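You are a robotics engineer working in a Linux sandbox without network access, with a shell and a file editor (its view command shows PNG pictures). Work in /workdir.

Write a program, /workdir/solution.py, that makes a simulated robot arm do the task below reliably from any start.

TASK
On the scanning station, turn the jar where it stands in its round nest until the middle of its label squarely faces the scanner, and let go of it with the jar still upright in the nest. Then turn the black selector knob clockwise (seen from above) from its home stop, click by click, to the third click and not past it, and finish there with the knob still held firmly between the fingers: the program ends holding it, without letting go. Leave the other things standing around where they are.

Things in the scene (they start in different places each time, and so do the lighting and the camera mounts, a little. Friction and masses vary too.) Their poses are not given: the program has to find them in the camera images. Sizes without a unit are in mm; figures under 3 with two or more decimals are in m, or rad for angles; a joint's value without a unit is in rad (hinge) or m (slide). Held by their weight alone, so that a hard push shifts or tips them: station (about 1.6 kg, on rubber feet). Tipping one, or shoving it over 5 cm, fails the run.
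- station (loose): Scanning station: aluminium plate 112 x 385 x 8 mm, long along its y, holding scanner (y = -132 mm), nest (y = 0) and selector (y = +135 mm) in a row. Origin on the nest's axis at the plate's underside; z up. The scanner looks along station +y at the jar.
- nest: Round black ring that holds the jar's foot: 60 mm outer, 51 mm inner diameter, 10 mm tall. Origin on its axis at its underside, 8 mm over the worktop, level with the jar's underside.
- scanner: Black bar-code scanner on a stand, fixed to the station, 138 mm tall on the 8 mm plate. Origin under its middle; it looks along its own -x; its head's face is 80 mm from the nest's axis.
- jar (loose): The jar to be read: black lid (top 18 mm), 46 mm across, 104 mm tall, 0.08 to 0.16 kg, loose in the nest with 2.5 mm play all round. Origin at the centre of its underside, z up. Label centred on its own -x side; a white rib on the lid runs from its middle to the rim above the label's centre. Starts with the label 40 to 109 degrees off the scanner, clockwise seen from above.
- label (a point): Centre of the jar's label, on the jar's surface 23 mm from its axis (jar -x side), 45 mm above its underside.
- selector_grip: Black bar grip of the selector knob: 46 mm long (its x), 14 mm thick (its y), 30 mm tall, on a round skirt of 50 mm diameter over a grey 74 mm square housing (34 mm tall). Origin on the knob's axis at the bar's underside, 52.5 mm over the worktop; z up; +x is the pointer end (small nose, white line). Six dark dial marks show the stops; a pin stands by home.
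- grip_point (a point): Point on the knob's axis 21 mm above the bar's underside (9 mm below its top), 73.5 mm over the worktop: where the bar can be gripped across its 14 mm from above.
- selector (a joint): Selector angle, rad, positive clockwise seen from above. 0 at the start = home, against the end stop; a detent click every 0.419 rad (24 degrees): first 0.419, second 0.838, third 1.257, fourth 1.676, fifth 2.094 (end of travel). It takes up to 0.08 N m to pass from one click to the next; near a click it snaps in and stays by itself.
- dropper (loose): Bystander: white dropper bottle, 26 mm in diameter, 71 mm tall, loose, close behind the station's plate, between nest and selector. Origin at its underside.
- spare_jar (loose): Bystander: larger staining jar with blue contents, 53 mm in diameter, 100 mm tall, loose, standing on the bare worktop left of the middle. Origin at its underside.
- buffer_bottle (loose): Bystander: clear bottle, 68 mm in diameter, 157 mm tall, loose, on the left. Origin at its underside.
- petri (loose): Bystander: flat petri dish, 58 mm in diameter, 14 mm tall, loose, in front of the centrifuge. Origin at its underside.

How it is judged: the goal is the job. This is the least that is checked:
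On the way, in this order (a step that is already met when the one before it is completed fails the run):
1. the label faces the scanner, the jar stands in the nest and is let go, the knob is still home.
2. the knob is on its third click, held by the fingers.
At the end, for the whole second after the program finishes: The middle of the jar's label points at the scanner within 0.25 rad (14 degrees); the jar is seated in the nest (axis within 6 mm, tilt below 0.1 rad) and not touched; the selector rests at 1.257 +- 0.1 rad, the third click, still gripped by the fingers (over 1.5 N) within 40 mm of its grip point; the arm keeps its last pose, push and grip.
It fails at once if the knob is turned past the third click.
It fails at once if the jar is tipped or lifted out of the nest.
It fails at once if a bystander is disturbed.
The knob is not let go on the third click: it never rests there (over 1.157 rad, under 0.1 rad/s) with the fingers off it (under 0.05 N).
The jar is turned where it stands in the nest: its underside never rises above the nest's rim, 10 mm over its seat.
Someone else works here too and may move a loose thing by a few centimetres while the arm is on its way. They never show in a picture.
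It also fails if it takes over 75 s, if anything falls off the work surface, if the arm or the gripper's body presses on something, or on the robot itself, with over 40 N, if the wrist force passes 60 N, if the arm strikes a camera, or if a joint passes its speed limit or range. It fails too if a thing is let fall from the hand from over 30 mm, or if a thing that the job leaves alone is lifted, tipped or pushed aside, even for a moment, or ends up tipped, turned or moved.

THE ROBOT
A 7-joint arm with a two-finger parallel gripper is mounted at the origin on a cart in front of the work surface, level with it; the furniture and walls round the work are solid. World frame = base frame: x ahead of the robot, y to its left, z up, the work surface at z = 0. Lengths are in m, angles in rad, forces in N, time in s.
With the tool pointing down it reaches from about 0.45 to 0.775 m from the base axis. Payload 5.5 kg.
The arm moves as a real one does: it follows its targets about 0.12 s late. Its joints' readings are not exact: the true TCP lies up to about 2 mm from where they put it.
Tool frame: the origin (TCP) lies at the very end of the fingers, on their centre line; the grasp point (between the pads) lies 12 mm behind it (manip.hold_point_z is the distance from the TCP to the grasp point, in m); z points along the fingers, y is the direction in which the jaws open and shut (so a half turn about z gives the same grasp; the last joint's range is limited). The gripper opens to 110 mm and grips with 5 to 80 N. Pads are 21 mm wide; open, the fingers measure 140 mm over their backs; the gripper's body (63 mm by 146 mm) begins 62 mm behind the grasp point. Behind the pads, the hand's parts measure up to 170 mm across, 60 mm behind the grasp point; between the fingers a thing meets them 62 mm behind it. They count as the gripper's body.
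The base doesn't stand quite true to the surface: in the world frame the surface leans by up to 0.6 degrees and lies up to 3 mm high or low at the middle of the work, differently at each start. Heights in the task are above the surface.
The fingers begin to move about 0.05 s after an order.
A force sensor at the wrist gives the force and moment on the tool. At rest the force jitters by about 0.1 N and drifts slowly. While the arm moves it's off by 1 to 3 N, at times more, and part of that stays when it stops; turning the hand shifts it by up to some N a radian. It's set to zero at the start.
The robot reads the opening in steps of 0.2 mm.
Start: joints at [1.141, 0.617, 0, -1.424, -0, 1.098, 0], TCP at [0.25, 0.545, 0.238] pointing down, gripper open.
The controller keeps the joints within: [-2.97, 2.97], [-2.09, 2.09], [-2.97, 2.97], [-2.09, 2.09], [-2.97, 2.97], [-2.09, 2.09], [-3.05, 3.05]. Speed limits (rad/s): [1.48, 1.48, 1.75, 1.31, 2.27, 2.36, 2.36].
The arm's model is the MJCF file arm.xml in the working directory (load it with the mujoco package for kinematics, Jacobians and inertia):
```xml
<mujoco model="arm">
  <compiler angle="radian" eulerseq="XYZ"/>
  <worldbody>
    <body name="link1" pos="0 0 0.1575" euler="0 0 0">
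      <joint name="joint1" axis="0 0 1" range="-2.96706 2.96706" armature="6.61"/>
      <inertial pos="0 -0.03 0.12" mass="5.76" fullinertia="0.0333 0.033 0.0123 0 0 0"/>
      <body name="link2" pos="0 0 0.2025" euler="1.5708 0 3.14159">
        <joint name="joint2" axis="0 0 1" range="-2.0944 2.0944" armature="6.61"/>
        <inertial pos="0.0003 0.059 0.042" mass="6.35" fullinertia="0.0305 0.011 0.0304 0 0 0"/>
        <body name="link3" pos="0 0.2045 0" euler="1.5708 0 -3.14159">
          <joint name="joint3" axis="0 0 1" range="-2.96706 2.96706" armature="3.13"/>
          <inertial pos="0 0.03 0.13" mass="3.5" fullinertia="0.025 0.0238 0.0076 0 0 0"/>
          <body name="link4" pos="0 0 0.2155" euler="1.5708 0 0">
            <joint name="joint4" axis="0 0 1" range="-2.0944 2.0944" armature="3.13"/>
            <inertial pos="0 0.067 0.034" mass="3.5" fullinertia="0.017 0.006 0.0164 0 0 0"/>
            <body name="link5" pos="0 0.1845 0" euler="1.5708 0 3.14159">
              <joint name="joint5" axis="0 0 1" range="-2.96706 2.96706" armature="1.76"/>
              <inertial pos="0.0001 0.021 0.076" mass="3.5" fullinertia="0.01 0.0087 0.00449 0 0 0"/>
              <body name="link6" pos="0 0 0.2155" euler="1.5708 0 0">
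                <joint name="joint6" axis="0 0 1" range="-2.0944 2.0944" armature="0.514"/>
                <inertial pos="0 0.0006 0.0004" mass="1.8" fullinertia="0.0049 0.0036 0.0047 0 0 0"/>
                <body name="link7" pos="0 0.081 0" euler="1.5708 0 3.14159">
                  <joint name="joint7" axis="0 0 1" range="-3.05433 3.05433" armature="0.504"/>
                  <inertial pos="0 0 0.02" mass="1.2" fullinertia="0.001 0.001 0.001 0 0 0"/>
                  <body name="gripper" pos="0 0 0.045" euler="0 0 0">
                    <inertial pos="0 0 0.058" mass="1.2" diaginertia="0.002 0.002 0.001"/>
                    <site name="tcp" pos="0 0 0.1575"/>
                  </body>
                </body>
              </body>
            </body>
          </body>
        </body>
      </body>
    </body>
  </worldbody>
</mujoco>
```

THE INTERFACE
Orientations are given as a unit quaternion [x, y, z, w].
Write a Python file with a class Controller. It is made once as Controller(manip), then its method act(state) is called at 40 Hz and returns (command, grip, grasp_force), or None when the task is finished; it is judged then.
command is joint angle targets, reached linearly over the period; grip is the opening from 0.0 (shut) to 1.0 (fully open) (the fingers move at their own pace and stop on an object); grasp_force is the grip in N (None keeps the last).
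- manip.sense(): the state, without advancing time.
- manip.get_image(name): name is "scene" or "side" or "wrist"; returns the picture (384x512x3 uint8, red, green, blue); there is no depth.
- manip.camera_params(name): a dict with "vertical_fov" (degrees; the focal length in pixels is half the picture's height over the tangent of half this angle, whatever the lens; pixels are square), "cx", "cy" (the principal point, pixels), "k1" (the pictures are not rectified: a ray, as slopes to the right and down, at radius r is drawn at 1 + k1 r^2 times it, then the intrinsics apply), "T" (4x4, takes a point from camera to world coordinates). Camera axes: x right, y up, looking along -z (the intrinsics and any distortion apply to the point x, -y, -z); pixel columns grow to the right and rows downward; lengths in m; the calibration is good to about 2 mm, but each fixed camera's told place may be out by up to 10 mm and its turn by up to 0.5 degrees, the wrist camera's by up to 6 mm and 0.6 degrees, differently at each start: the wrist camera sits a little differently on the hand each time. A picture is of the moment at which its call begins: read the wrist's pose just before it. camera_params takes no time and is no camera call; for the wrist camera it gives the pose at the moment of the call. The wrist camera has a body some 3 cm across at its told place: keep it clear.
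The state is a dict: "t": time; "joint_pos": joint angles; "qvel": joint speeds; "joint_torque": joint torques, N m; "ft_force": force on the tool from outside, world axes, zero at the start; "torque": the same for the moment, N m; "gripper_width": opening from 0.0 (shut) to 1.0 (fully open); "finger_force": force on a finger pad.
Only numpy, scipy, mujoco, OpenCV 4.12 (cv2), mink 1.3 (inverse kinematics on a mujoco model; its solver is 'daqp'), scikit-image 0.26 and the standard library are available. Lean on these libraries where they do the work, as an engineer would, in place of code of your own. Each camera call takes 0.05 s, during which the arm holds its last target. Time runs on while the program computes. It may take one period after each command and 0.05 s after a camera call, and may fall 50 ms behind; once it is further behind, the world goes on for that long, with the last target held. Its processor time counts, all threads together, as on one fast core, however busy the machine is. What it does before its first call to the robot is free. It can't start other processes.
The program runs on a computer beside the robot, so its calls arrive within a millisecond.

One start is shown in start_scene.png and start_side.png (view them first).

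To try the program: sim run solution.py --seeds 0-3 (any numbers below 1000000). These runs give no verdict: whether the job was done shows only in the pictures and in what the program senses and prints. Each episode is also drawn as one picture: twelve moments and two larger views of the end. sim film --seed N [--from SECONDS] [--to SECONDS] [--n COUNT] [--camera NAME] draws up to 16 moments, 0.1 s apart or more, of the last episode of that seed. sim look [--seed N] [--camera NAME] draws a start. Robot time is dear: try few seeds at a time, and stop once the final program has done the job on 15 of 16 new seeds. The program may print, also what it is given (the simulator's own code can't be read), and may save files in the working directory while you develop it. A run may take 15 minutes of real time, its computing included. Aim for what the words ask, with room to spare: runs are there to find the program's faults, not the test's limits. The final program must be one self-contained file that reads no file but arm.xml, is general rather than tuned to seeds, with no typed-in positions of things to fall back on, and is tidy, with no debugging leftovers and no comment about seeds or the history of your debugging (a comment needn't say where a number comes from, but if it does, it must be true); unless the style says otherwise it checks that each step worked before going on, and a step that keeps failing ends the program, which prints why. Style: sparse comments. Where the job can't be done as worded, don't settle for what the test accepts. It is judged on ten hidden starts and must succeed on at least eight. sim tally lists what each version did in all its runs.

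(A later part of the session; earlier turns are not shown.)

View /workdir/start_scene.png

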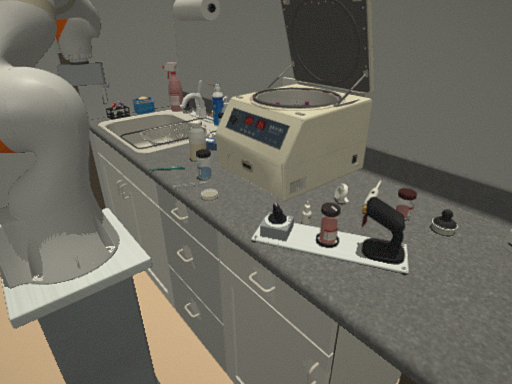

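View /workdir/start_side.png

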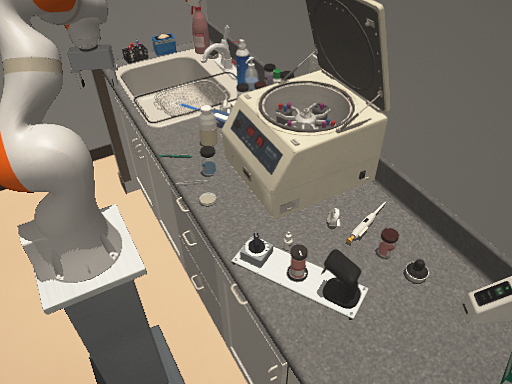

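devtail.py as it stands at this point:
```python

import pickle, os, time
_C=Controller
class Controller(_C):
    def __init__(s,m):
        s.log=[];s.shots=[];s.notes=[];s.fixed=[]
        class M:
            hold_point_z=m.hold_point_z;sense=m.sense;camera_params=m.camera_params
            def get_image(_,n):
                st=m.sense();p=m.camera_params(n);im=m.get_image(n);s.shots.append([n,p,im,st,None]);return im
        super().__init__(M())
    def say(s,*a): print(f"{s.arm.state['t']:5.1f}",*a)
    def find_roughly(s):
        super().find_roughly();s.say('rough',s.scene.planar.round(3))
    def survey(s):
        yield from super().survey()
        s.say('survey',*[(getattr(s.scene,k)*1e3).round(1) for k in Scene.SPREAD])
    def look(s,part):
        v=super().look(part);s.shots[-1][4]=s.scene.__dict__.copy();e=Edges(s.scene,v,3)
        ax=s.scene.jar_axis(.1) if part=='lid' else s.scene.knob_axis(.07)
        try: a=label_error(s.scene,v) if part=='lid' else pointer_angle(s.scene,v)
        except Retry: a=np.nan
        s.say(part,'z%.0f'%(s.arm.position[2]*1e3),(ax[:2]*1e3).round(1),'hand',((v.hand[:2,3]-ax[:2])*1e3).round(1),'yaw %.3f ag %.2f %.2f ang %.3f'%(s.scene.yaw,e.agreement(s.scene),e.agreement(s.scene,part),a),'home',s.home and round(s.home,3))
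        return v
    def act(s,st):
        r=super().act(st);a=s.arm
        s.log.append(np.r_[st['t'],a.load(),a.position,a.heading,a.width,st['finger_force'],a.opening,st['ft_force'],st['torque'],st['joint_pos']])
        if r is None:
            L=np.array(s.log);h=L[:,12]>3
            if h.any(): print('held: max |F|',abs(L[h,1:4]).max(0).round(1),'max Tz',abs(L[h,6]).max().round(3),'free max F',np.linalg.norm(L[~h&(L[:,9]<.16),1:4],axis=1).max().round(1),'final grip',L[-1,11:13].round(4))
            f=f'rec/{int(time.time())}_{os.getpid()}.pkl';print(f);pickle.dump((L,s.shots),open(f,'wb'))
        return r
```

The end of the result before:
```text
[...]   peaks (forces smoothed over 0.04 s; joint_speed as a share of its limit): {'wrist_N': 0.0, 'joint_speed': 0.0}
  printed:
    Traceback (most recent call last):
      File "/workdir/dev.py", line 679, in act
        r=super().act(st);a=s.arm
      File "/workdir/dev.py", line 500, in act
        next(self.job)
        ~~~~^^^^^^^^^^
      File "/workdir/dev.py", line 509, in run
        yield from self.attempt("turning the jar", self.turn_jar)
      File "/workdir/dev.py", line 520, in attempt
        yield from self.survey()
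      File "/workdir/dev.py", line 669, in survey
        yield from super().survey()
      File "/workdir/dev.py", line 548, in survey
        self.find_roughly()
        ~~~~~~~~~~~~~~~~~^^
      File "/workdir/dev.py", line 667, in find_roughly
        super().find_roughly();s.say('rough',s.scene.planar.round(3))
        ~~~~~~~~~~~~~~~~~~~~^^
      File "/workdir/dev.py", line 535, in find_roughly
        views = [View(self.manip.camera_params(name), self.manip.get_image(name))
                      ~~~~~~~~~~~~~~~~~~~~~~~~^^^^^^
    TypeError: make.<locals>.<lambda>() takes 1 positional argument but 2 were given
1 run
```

```bash
cd /workdir; sed -i 's/sense=m.sense;camera_params=m.camera_params/sense=staticmethod(m.sense);camera_params=staticmethod(m.camera_params)/' devtail.py; cat solution.py devtail.py > dev.py; sim run dev.py --seeds 1
```

```text
seed 1: ran (30.26 s, 0.53 s of it while the program computed)
  peaks (forces smoothed over 0.04 s; joint_speed as a share of its limit): {'wrist_N': 2.31, 'joint_speed': 0.72}
  printed:
      0.0 rough [ 0.508 -0.38   0.778]
     13.7 survey [ 504.8 -374.2  777.1] [-1.1  0.5] [-1.   2.6  9.4] [ 2.5  1.5  1.4  2.4 -3.1 -1.4]
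     13.7 lid z179 [ 504.6 -375. ] hand [ 0.7 -0.2] yaw 0.777 ag 0.98 0.98 ang 1.430 home None
     15.0 lid z141 [ 504.5 -375. ] hand [ 0.5 -0. ] yaw 0.778 ag 0.99 0.98 ang 1.429 home None
     15.7 lid z126 [ 504.5 -375. ] hand [ 0.2 -0.1] yaw 0.779 ag 1.00 1.00 ang 1.432 home None
     16.7 lid z91 [ 504.5 -375.1] hand [-0.1  0.1] yaw 0.779 ag 1.00 1.00 ang 1.444 home None
     23.0 lid z141 [ 504.9 -375.3] hand [-0.5  0.3] yaw 0.775 ag 0.98 0.98 ang 0.026 home None
    The label faces the scanner within 0.026 rad
     24.3 skirt z160 [ 410.6 -278. ] hand [ 1.1 -0.2] yaw 0.778 ag 0.91 0.85 ang 0.630 home None
     25.4 skirt z127 [ 410.6 -278.1] hand [ 0.5 -0. ] yaw 0.776 ag 0.87 0.84 ang 0.629 home 0.625
     26.3 skirt z98 [ 410.7 -278.2] hand [ 0.2 -0. ] yaw 0.777 ag 0.86 0.82 ang 0.631 home 0.628
     27.3 skirt z61 [ 410.6 -278.1] hand [-0. -0.] yaw 0.776 ag 0.82 0.88 ang 0.627 home 0.628
    Stopped: the thing in the hand is jammed
    held: max |F| [0.8 1.  2. ] max Tz 0.433 free max F 2.8 final grip [1.38000e-02 3.01433e+01]
    rec/1799214964_1328.pkl
seed 1 drawn, picture: /workdir/pics/film_12_1.png
1 run
```

```bash
cd /workdir; cat > show.py <<'E'
import pickle,sys,numpy as np,cv2
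np.set_printoptions(precision=3,suppress=True,linewidth=190)
L,S=pickle.load(open(sys.argv[1],'rb'));a,b,k=float(sys.argv[2]),float(sys.argv[3]),int(sys.argv[4])
m=(L[:,0]>=a)&(L[:,0]<=b);X=L[m][::k]
print('t Fx Fy Fz Tx Ty Tz x y z heading width ff open rawTz q7')
print(np.c_[X[:,:7],X[:,7:10]*1e3,X[:,10],X[:,11]*1e3,X[:,12],X[:,13]*1e3,X[:,19],X[:,26]])
I=[s[2][...,::-1] for s in S[-12:]];I+=[I[0]*0]*(12-len(I))
cv2.imwrite('m.png',np.vstack([np.hstack(I[4*k:4*k+4]) for k in range(3)]))
E
python show.py rec/1799214964_1328.pkl 27.2 31 1; python show.py rec/1799214964_1328.pkl 16.6 22.5 5
```

View /workdir/m.png

```text
t Fx Fy Fz Tx Ty Tz x y z heading width ff open rawTz q7
[[27.208 -0.069 -0.018 ... 38.     0.001 -2.001]
 [27.233 -0.041 -0.031 ... 38.     0.013 -2.001]
 [27.258 -0.046 -0.033 ... 38.     0.008 -2.001]
 ...
 [28.908  0.188 -0.754 ...  0.     0.468 -1.976]
 [28.933  0.114 -0.821 ...  0.     0.536 -1.969]
 [28.958  0.041 -0.934 ...  0.     0.603 -1.962]]
t Fx Fy Fz Tx Ty Tz x y z heading width ff open rawTz q7
[[  16.608   -0.096   -0.099   -0.099   -0.002    0.003    0.003  504.394 -375.022   90.524   -1.507   69.452    0.      69.4      0.101    0.867]
 [  16.783   -0.032   -0.001    0.012    0.001    0.      -0.001  504.394 -375.022   90.524   -1.507   69.452    0.      68.452    0.093    0.867]
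 [  16.908   -0.096   -0.044    0.021    0.001    0.       0.003  504.394 -375.022   90.524   -1.507   67.637    0.      63.452    0.1      0.867]
 [  17.033    0.001   -0.084    0.064   -0.       0.       0.003  504.394 -375.022   90.524   -1.507   62.946    0.      58.452    0.1      0.867]
 [  17.158   -0.073   -0.115    0.233   -0.       0.       0.001  504.394 -375.022   90.524   -1.507   57.953    0.      53.452    0.093    0.867]
 [  17.283   -0.063   -0.027    0.191   -0.001    0.001   -0.001  504.394 -375.022   90.524   -1.507   52.959    0.      48.452    0.1      0.867]
 [  17.408   -0.045    0.078    0.066   -0.002    0.001    0.001  504.394 -375.022   90.524   -1.507   47.966    0.      43.452    0.097    0.867]
 [  17.533    0.039    0.023    0.091    0.001   -0.021    0.001  504.394 -375.022   90.524   -1.507   43.881   20.001    0.       0.094    0.867]
 [  17.658    0.165   -0.019    0.11     0.004   -0.043   -0.001  504.394 -375.022   90.524   -1.507   43.881   20.       0.       0.091    0.867]
 [  17.783    0.143    0.008    0.098    0.003   -0.043    0.001  504.394 -375.022   90.524   -1.507   43.881   20.       0.       0.1      0.867]
 [  17.908    0.206    0.02     0.206    0.006   -0.042    0.001  504.394 -375.022   90.524   -1.507   43.881   20.       0.       0.1      0.867]
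 [  18.033    0.19     0.04     0.111    0.005   -0.043    0.001  504.394 -375.022   90.524   -1.506   43.881   20.       0.       0.1      0.867]
 [  18.158    0.234   -0.007    0.186    0.007   -0.042   -0.001  504.394 -375.022   90.524   -1.503   43.881   20.       0.       0.093    0.867]
 [  18.283    0.135    0.101    0.26     0.013   -0.021   -0.003  504.394 -375.022   90.524   -1.491   43.881   20.       0.       0.094    0.863]
 [  18.408    0.16     0.164    0.328    0.023    0.017   -0.006  504.394 -375.022   90.524   -1.469   43.881   20.       0.       0.087    0.853]
 [  18.533   -0.163    0.139    0.532    0.029    0.037   -0.003  504.394 -375.022   90.524   -1.433   43.881   20.       0.       0.088    0.831]
 [  18.658   -0.122    0.317    0.353    0.027    0.036   -0.004  504.394 -375.022   90.524   -1.383   43.881   20.       0.       0.088    0.797]
 [  18.783   -0.1      0.11     0.513    0.024    0.032   -0.     504.394 -375.022   90.524   -1.319   43.881   20.       0.       0.086    0.748]
 [  18.908   -0.141    0.477    0.541    0.021    0.024   -0.001  504.394 -375.022   90.524   -1.241   43.881   19.999    0.       0.082    0.686]
 [  19.033   -0.087    0.395    0.228    0.012    0.009    0.002  504.394 -375.022   90.524   -1.152   43.881   19.999    0.       0.079    0.61 ]
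 [  19.158   -0.256    0.052   -0.102    0.009   -0.006    0.003  504.394 -375.022   90.524   -1.053   43.881   19.999    0.       0.076    0.522]
 [  19.283    0.087   -0.048   -0.073    0.015   -0.034    0.003  504.394 -375.022   90.524   -0.947   43.881   19.999    0.       0.068    0.425]
 [  19.408    0.383    0.194    0.155    0.026   -0.065    0.003  504.394 -375.022   90.524   -0.837   43.881   19.999    0.       0.061    0.32 ]
 [  19.533    0.269    0.19     0.442    0.035   -0.086    0.003  504.394 -375.022   90.524   -0.725   43.881   19.999    0.       0.062    0.211]
 [  19.658   -0.123    0.112    0.617    0.047   -0.095    0.005  504.394 -375.022   90.524   -0.616   43.881   19.999    0.       0.054    0.099]
 [  19.783   -0.125   -0.16     1.19     0.059   -0.099    0.006  504.394 -375.022   90.524   -0.511   43.881   19.999    0.       0.047   -0.01 ]
 [  19.908    0.701    0.057    1.191    0.072   -0.104    0.002  504.394 -375.022   90.524   -0.414   43.881   19.999    0.       0.037   -0.115]
 [  20.033   -0.188    0.432    1.264    0.086   -0.105    0.001  504.394 -375.022   90.524   -0.327   43.881   19.999    0.       0.038   -0.213]
 [  20.158   -0.478    0.763    1.669    0.1     -0.106    0.     504.394 -375.022   90.525   -0.252   43.881   19.999    0.       0.027   -0.301]
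 [  20.283    0.152    0.983    1.884    0.11    -0.106   -0.002  504.394 -375.022   90.534   -0.19    43.881   19.999    0.       0.026   -0.377]
 [  20.408    0.199    0.389    1.6      0.12    -0.101   -0.002  504.394 -375.022   90.538   -0.143   43.881   20.       0.       0.019   -0.44 ]
 [  20.533    0.577    0.558    1.368    0.123   -0.094   -0.005  504.394 -375.022   90.538   -0.11    43.881   20.       0.       0.017   -0.489]
 [  20.658    0.167   -0.003    1.744    0.13    -0.092   -0.004  504.394 -375.022   90.541   -0.09    43.881   20.       0.       0.015   -0.524]
 [  20.783    0.38     0.109    1.903    0.133   -0.086   -0.003  504.394 -375.022   90.55    -0.08    43.881   20.       0.       0.024   -0.546]
 [  20.908    0.29    -0.074    1.685    0.13    -0.082   -0.005  504.394 -375.022   90.557   -0.078   43.881   20.       0.       0.014   -0.557]
 [  21.033    0.357    0.181    1.448    0.125   -0.08    -0.008  504.394 -375.022   90.558   -0.078   43.881   20.       0.       0.018   -0.561]
 [  21.158    0.388    0.235    1.524    0.121   -0.077   -0.006  504.394 -375.022   90.558   -0.078   43.881   20.       0.       0.016   -0.562]
 [  21.283    0.462    0.177    1.523    0.115   -0.079   -0.007  504.394 -375.022   90.559   -0.078   43.881   20.       0.       0.012   -0.562]
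 [  21.408    0.496    0.18     1.454    0.118   -0.078   -0.007  504.394 -375.022   90.559   -0.078   43.881   20.      46.881    0.015   -0.562]
 [  21.533    0.107   -0.07     0.458    0.018   -0.025   -0.     504.394 -375.022   90.559   -0.078   47.512    0.      51.881    0.028   -0.562]
 [  21.658    0.054   -0.096    0.142   -0.      -0.       0.003  504.394 -375.022   90.559   -0.078   52.505    0.      56.881    0.023   -0.562]
 [  21.783    0.059   -0.037    0.136   -0.001   -0.       0.     504.394 -375.022   90.559   -0.078   57.499    0.      61.881    0.023   -0.562]
 [  21.908    0.06    -0.076    0.118    0.001    0.001    0.002  504.394 -375.022   90.559   -0.078   62.492    0.      66.881    0.024   -0.562]
 [  22.033    0.098   -0.035    0.02     0.002    0.001    0.001  504.394 -375.022   90.559   -0.078   67.031    0.      67.881    0.031   -0.562]
 [  22.158    0.064    0.016    0.016    0.003    0.001    0.002  504.394 -375.022   90.559   -0.078   67.788    0.      67.881    0.022   -0.562]
 [  22.283    0.153   -0.025    0.07     0.003    0.002    0.002  504.394 -375.022   93.906   -0.078   67.939    0.      67.881    0.028   -0.562]
 [  22.408    0.064   -0.246   -1.397    0.001   -0.002    0.001  504.394 -375.022  113.304   -0.078   67.939    0.      67.881    0.027   -0.562]]
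```

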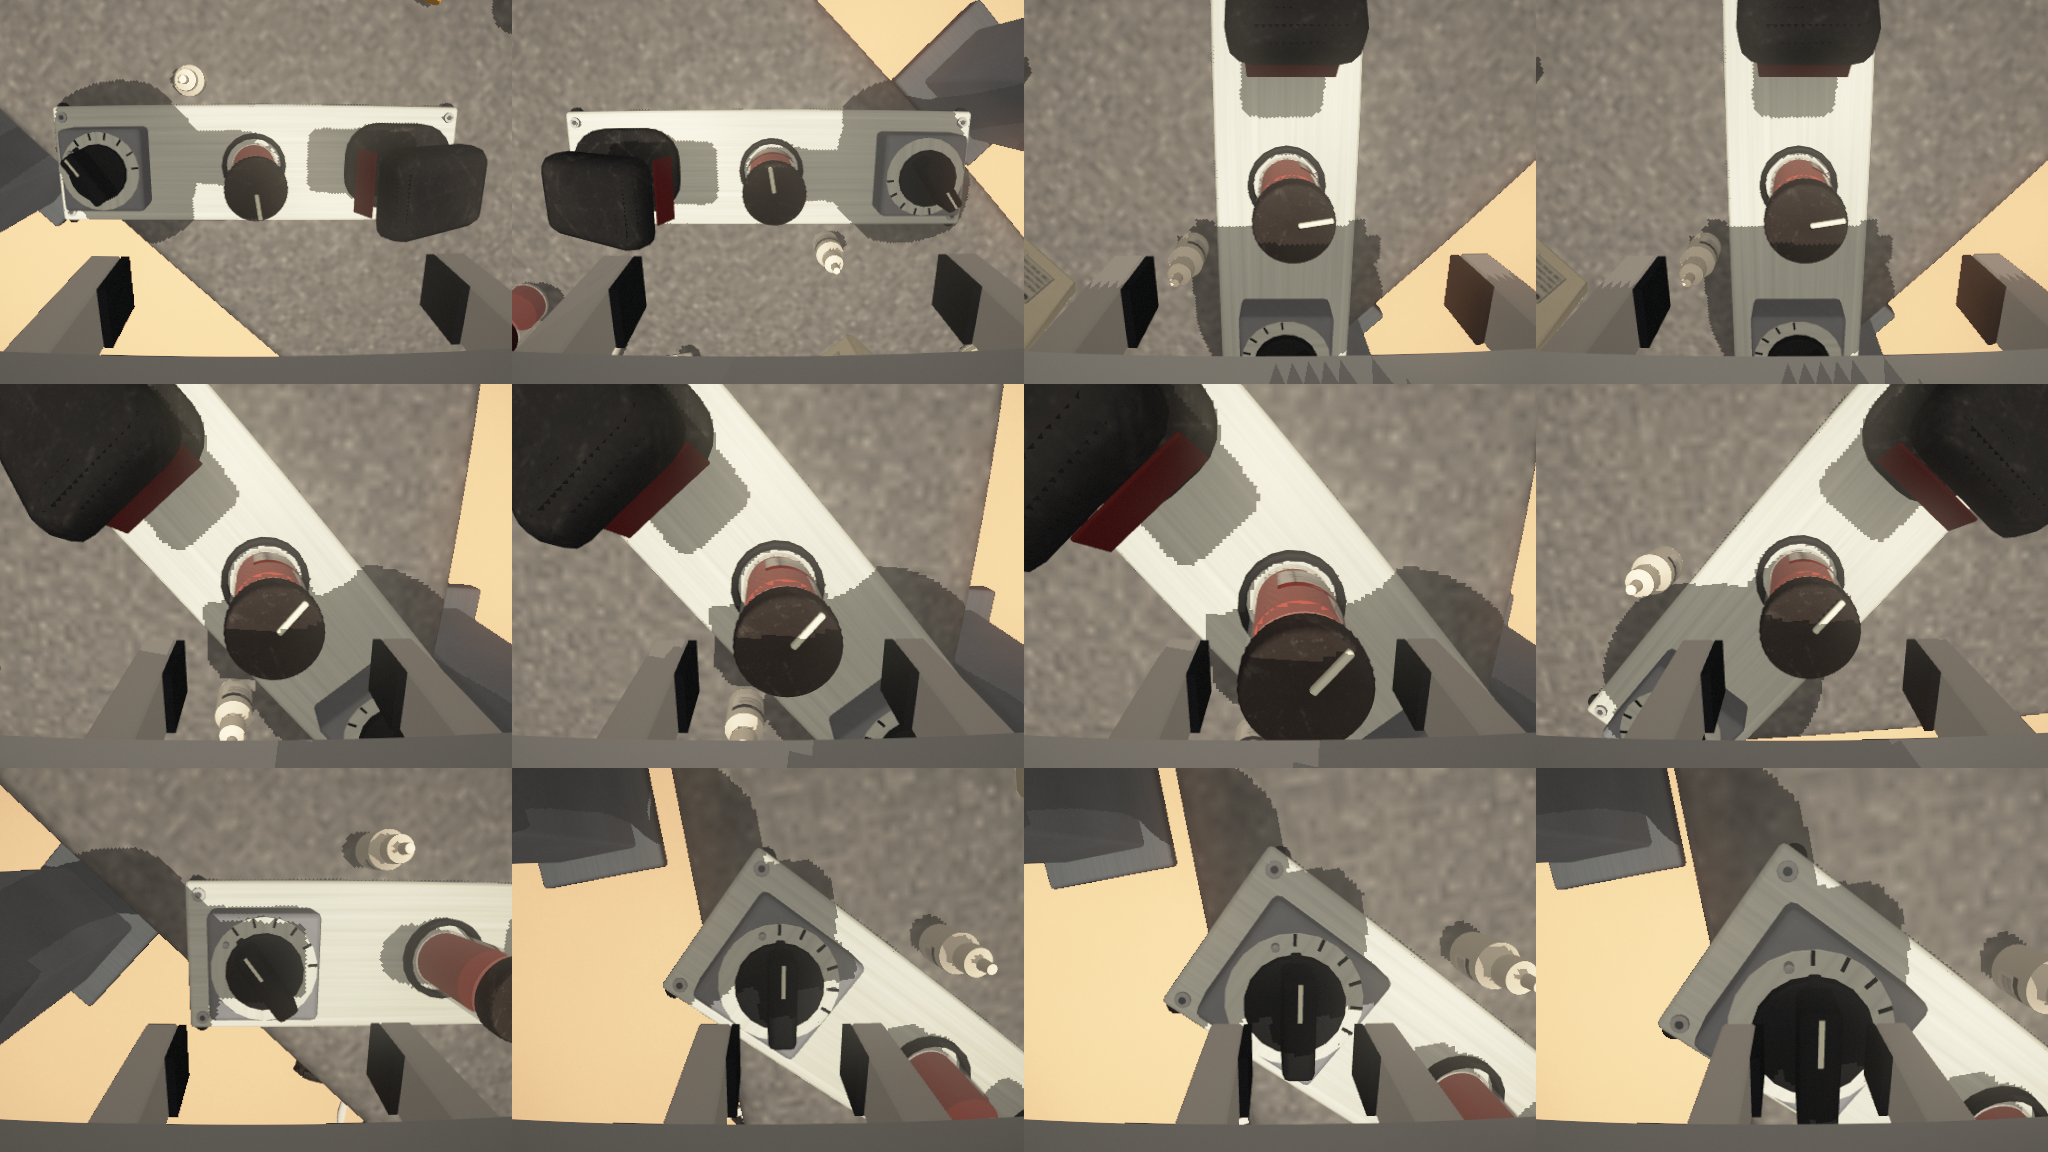

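```bash
cd /workdir; sed -i 's/linewidth=190/linewidth=190,threshold=99999/' show.py; python show.py rec/1799214964_1328.pkl 27.6 31 1; sim film --seed 1 --from 27.5 --to 30.2 --n 8 --camera wrist
```

```text
t Fx Fy Fz Tx Ty Tz x y z heading width ff open rawTz q7
[[  27.608    0.094    0.129    0.043   -0.001   -0.002   -0.     410.57  -278.163   61.163    1.406   31.473    0.      26.979   -0.001   -2.001]
 [  27.633    0.074    0.143    0.067   -0.001   -0.002    0.001  410.57  -278.163   61.163    1.406   30.414    0.      25.979    0.014   -2.001]
 [  27.658    0.013    0.116    0.02    -0.001   -0.003    0.002  410.57  -278.163   61.163    1.406   29.355    0.      24.979    0.013   -2.001]
 [  27.683   -0.013    0.067    0.042   -0.003   -0.002    0.002  410.57  -278.163   61.163    1.406   28.447    0.      23.979    0.006   -2.001]
 [  27.708   -0.014    0.074    0.036   -0.002   -0.003    0.001  410.57  -278.163   61.163    1.406   27.388    0.      22.979    0.01    -2.001]
 [  27.733   -0.022    0.065    0.012   -0.001   -0.003    0.002  410.57  -278.163   61.163    1.406   26.48     0.      21.979    0.007   -2.001]
 [  27.758   -0.066    0.044    0.027   -0.002   -0.003    0.003  410.57  -278.163   61.163    1.406   25.42     0.      20.979    0.009   -2.001]
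 [  27.783   -0.068    0.045    0.006   -0.002   -0.002    0.002  410.57  -278.163   61.163    1.406   24.361    0.      19.979    0.004   -2.001]
 [  27.808   -0.04     0.103    0.042   -0.001   -0.001   -0.     410.57  -278.163   61.163    1.406   23.453    0.      18.979    0.002   -2.001]
 [  27.833    0.02     0.12     0.018   -0.      -0.002    0.001  410.57  -278.163   61.163    1.406   22.394    0.      17.979    0.01    -2.001]
 [  27.858    0.001    0.103    0.036   -0.001   -0.002   -0.     410.57  -278.163   61.163    1.406   21.486    0.      16.979    0.004   -2.001]
 [  27.883    0.062    0.129    0.06    -0.001   -0.002   -0.     410.57  -278.163   61.163    1.406   20.427    0.      15.979    0.009   -2.001]
 [  27.908    0.073    0.164    0.049   -0.001   -0.002    0.     410.57  -278.163   61.163    1.406   19.368    0.      14.979    0.011   -2.001]
 [  27.933    0.1      0.162    0.053   -0.001   -0.003    0.001  410.57  -278.163   61.163    1.406   18.46     0.      13.979    0.007   -2.001]
 [  27.958    0.106    0.145    0.073   -0.002   -0.004    0.001  410.57  -278.163   61.163    1.406   17.401    0.      12.979    0.      -2.001]
 [  27.983    0.089    0.119    0.087   -0.002   -0.004    0.     410.57  -278.163   61.163    1.406   16.493    0.      11.979    0.008   -2.001]
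 [  28.008    0.086    0.139    0.081   -0.002   -0.003    0.     410.57  -278.163   61.163    1.406   15.434    0.      10.979    0.006   -2.001]
 [  28.033    0.055    0.109    0.086   -0.002   -0.003    0.001  410.57  -278.163   61.163    1.406   14.375    0.       0.       0.01    -2.001]
 [  28.058   -0.096    0.081   -0.106   -0.018    0.035   -0.016  410.57  -278.163   61.163    1.406   13.769   29.984    0.      -0.089   -2.001]
 [  28.083   -0.118   -0.065   -0.341   -0.039    0.065   -0.024  410.57  -278.163   61.163    1.406   13.769   29.976    0.      -0.039   -2.001]
 [  28.108   -0.136   -0.22    -0.55    -0.055    0.093   -0.026  410.57  -278.163   61.163    1.406   13.769   29.975    0.      -0.016   -2.001]
 [  28.133   -0.141   -0.333   -0.759   -0.072    0.119   -0.029  410.57  -278.163   61.163    1.406   13.769   29.976    0.      -0.006   -2.001]
 [  28.158   -0.128   -0.47    -0.945   -0.086    0.144   -0.03   410.57  -278.163   61.163    1.406   13.769   29.976    0.      -0.003   -2.001]
 [  28.183   -0.127   -0.589   -1.14    -0.103    0.169   -0.031  410.57  -278.163   61.163    1.406   13.769   29.976    0.       0.006   -2.001]
 [  28.208    0.051   -0.68    -1.108   -0.103    0.156   -0.017  410.57  -278.163   61.163    1.406   13.769   29.976    0.      -0.003   -2.001]
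 [  28.233    0.056   -0.672   -1.067   -0.099    0.151   -0.012  410.57  -278.163   61.163    1.406   13.769   29.976    0.      -0.009   -2.001]
 [  28.258    0.015   -0.647   -1.053   -0.097    0.149   -0.009  410.57  -278.163   61.163    1.406   13.769   29.976    0.       0.      -2.001]
 [  28.283    0.027   -0.629   -1.03    -0.095    0.15    -0.007  410.57  -278.163   61.163    1.406   13.769   29.976    0.       0.003   -2.001]
 [  28.308   -0.016   -0.602   -1.013   -0.097    0.151   -0.006  410.57  -278.163   61.163    1.406   13.769   29.976    0.       0.002   -2.001]
 [  28.333   -0.013   -0.631   -1.037   -0.096    0.152   -0.007  410.57  -278.163   61.163    1.406   13.769   29.976    0.       0.002   -2.001]
 [  28.358   -0.035   -0.629   -1.068   -0.096    0.152   -0.007  410.57  -278.163   61.163    1.406   13.769   29.976    0.      -0.003   -2.001]
 [  28.383   -0.037   -0.67    -1.08    -0.096    0.153   -0.005  410.57  -278.163   61.163    1.406   13.769   29.976    0.       0.001   -2.001]
 [  28.408    0.039   -0.667   -1.112   -0.098    0.152   -0.006  410.57  -278.163   61.163    1.406   13.769   29.976    0.      -0.004   -2.001]
 [  28.433   -0.014   -0.692   -1.146   -0.098    0.15    -0.006  410.57  -278.163   61.163    1.406   13.769   29.976    0.       0.004   -2.001]
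 [  28.458    0.005   -0.715   -1.176   -0.097    0.151   -0.006  410.57  -278.163   61.163    1.406   13.769   29.976    0.      -0.      -2.001]
 [  28.483   -0.034   -0.685   -1.146   -0.099    0.15    -0.007  410.57  -278.163   61.163    1.406   13.769   29.976    0.       0.      -2.001]
 [  28.508   -0.037   -0.717   -1.129   -0.098    0.15    -0.007  410.57  -278.163   61.163    1.406   13.769   29.976    0.      -0.003   -2.001]
 [  28.533   -0.06    -0.685   -1.101   -0.097    0.15    -0.007  410.57  -278.163   61.163    1.406   13.769   29.976    0.       0.003   -2.001]
 [  28.558   -0.071   -0.708   -1.104   -0.096    0.152   -0.006  410.57  -278.163   61.163    1.406   13.769   29.976    0.       0.001   -2.001]
 [  28.583   -0.006   -0.707   -1.108   -0.097    0.152   -0.006  410.57  -278.163   61.163    1.405   13.769   29.976    0.       0.002   -2.001]
 [  28.608    0.012   -0.73    -1.063   -0.096    0.153   -0.006  410.57  -278.163   61.163    1.404   13.769   29.976    0.      -0.002   -2.001]
 [  28.633    0.023   -0.713   -1.064   -0.095    0.153   -0.005  410.57  -278.163   61.163    1.403   13.769   29.976    0.       0.004   -2.001]
 [  28.658    0.039   -0.695   -1.107   -0.096    0.153   -0.002  410.57  -278.163   61.163    1.401   13.769   29.976    0.       0.015   -2.001]
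 [  28.683    0.057   -0.637   -1.135   -0.096    0.154    0.001  410.57  -278.163   61.163    1.398   13.769   29.976    0.       0.025   -2.001]
 [  28.708    0.038   -0.623   -1.142   -0.097    0.153    0.01   410.57  -278.163   61.163    1.394   13.769   29.977    0.       0.051   -2.   ]
 [  28.733   -0.02    -0.609   -1.108   -0.1      0.153    0.023  410.57  -278.163   61.163    1.39    13.769   29.978    0.       0.079   -1.999]
 [  28.758   -0.02    -0.571   -1.122   -0.103    0.153    0.043  410.57  -278.163   61.163    1.385   13.769   29.981    0.       0.116   -1.998]
 [  28.783    0.046   -0.557   -1.11    -0.107    0.155    0.07   410.57  -278.163   61.163    1.379   13.769   29.986    0.       0.165   -1.996]
 [  28.808    0.086   -0.555   -1.059   -0.112    0.157    0.103  410.57  -278.163   61.163    1.372   13.769   29.994    0.       0.215   -1.993]
 [  28.833    0.113   -0.582   -1.04    -0.119    0.159    0.146  410.57  -278.163   61.163    1.364   13.769   30.005    0.       0.283   -1.99 ]
 [  28.858    0.154   -0.596   -0.961   -0.128    0.161    0.193  410.57  -278.163   61.163    1.356   13.769   30.02     0.       0.333   -1.986]
 [  28.883    0.213   -0.676   -0.879   -0.139    0.165    0.248  410.57  -278.163   61.163    1.346   13.769   30.041    0.       0.404   -1.981]
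 [  28.908    0.188   -0.754   -0.876   -0.154    0.168    0.307  410.57  -278.163   61.163    1.336   13.769   30.068    0.       0.468   -1.976]
 [  28.933    0.114   -0.821   -0.861   -0.169    0.17     0.369  410.57  -278.163   61.163    1.325   13.769   30.102    0.       0.536   -1.969]
 [  28.958    0.041   -0.934   -0.862   -0.188    0.173    0.433  410.57  -278.163   61.163    1.325   13.769   30.143    0.       0.603   -1.962]]
picture: /workdir/pics/part_0_1.png
```

View /workdir/pics/part_0_1.png

View /workdir/pics/film_12_1.png

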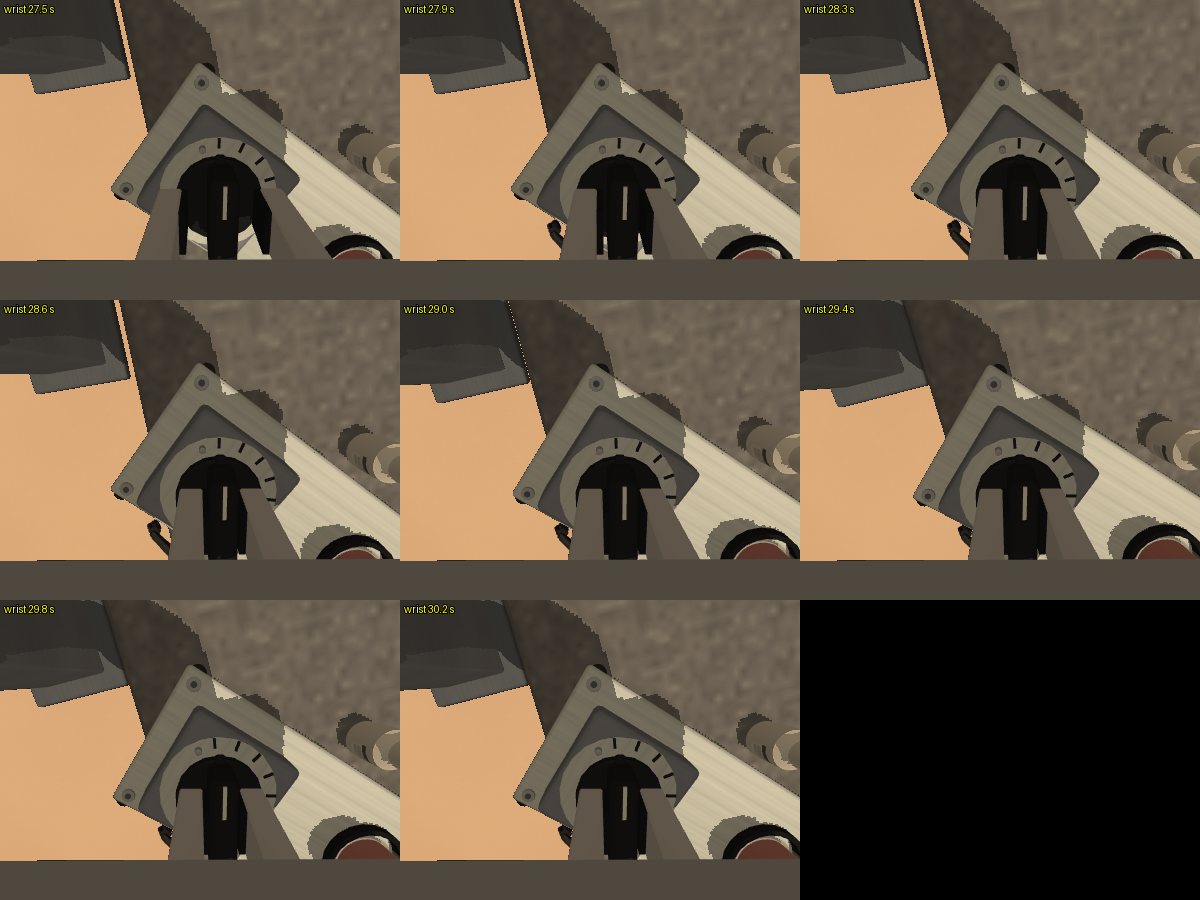

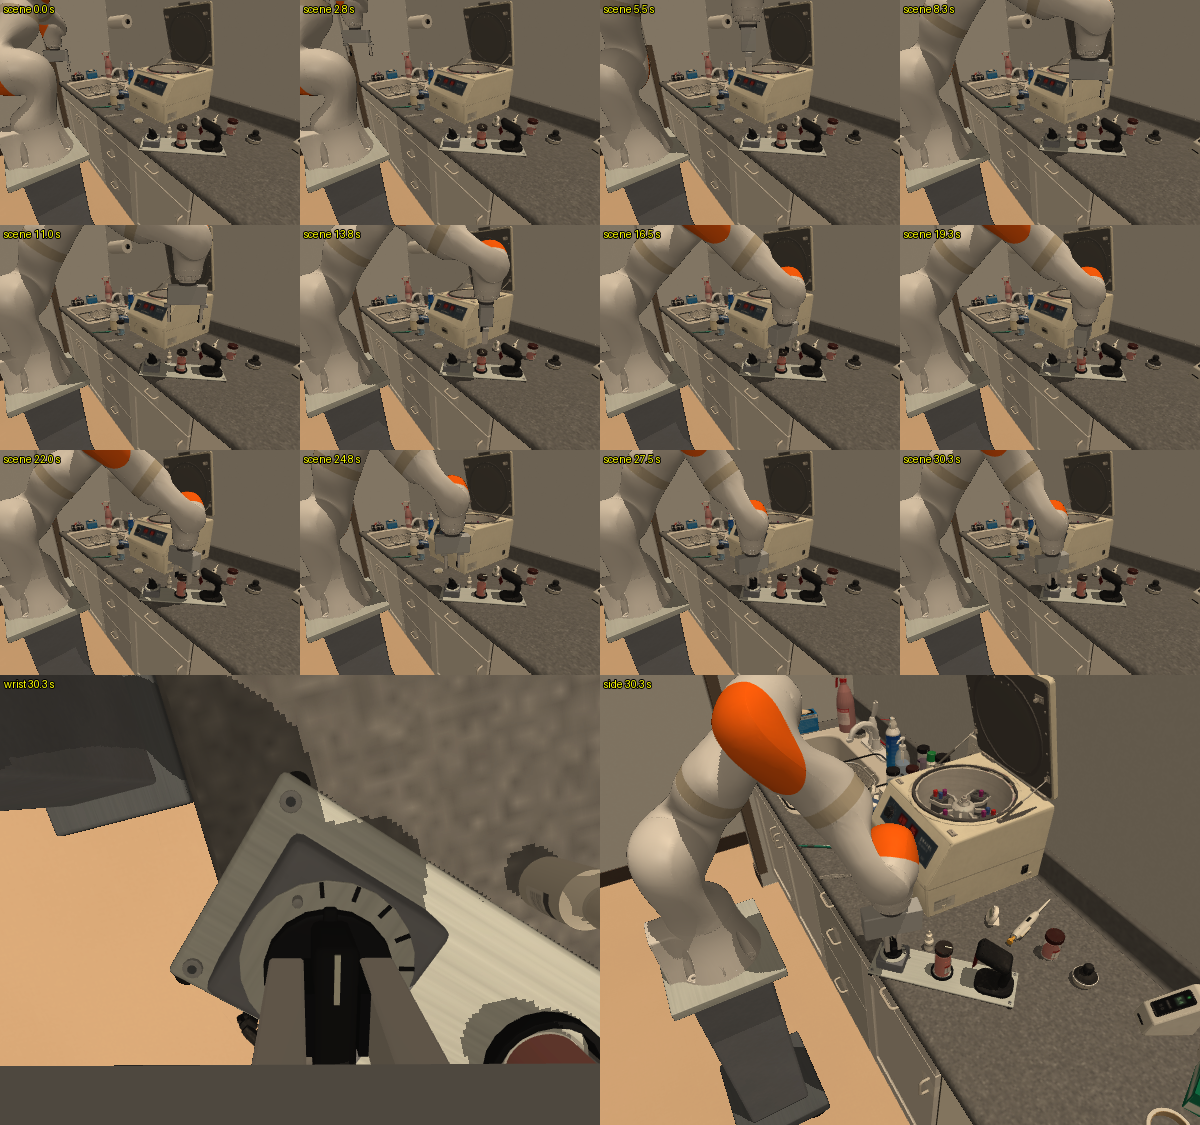

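```bash
cd /workdir; sed -i "s/st\['torque'\],st\['joint_pos'\]\]/st['torque'],st['joint_pos'],st['qvel'],st['joint_torque']]/" devtail.py; cat solution.py devtail.py > exp.py; cat >> exp.py <<'E'
JAM_TORQUE=0.9
_D=Controller
class Controller(_D):
    def run(s):
        a=s.arm
        yield from s.attempt('k',s.grasp_selector)
        for w,T,f in ((.05,1.5,30),(.1,1.5,30),(.2,1.,30),(.1,1.5,12),(.2,1.,12),(.1,4.8,30)):
            a.grip_force=f
            for _ in a.wait(.3): yield from a.comply(a.heading)
            for _ in a.wait(T): yield from a.comply(a.heading-w*PERIOD)
            for _ in a.wait(.6): yield from a.comply(a.heading)
            try: s.look('skirt')
            except Retry as e: print(e)
            print('   hand',a.heading-s.scene.yaw)
E
sim run exp.py --seeds 1
```

```text
seed 1: ran (38.32 s, 0.54 s of it while the program computed)
  peaks (forces smoothed over 0.04 s; joint_speed as a share of its limit): {'wrist_N': 2.27, 'joint_speed': 0.72}
  printed:
      0.0 rough [ 0.508 -0.38   0.778]
     13.7 survey [ 504.8 -374.2  777. ] [-1.1  0.5] [-1.   2.5  9.3] [ 2.5  1.5  1.4  2.5 -3.2 -1.5]
     15.8 skirt z160 [ 410.6 -278. ] hand [ 1.  -0.4] yaw 0.778 ag 0.91 0.88 ang 0.633 home None
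     16.9 skirt z127 [ 410.7 -278.1] hand [ 0.5 -0. ] yaw 0.776 ag 0.87 0.84 ang 0.630 home 0.625
     17.8 skirt z98 [ 410.6 -278.2] hand [0.3 0. ] yaw 0.778 ag 0.84 0.81 ang 0.630 home 0.629
     18.8 skirt z61 [ 410.6 -278.1] hand [-0.1 -0.1] yaw 0.776 ag 0.82 0.88 ang 0.627 home 0.629
    too little of the station is in the wrist picture
       hand 0.5558818424312731
     24.9 skirt z61 [ 410.5 -278.2] hand [ 0.  -0.1] yaw 0.779 ag 0.85 0.94 ang 0.399 home 0.629
       hand 0.4025808799001377
     26.8 skirt z61 [ 410.5 -278.1] hand [ 0.  -0.1] yaw 0.778 ag 0.86 0.88 ang 0.197 home 0.629
       hand 0.2034899209254638
     29.3 skirt z61 [ 410.5 -278.1] hand [ 0.  -0.1] yaw 0.778 ag 0.94 0.94 ang 0.050 home 0.629
       hand 0.05395774691823718
     31.2 skirt z61 [ 410.5 -278.1] hand [ 0.1 -0.1] yaw 0.778 ag 0.92 0.88 ang -0.150 home 0.629
       hand -0.14607928036455264
     37.0 skirt z61 [ 410.5 -278.2] hand [ 0.1 -0.1] yaw 0.777 ag 0.98 0.94 ang -0.630 home 0.629
       hand -0.6252089816357336
    held: max |F| [1.3 1.8 1.8] max Tz 0.422 free max F 1.9 final grip [1.38000e-02 2.99482e+01]
    rec/1799215092_1426.pkl
seed 1 drawn, picture: /workdir/pics/film_13_1.png
1 run
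```

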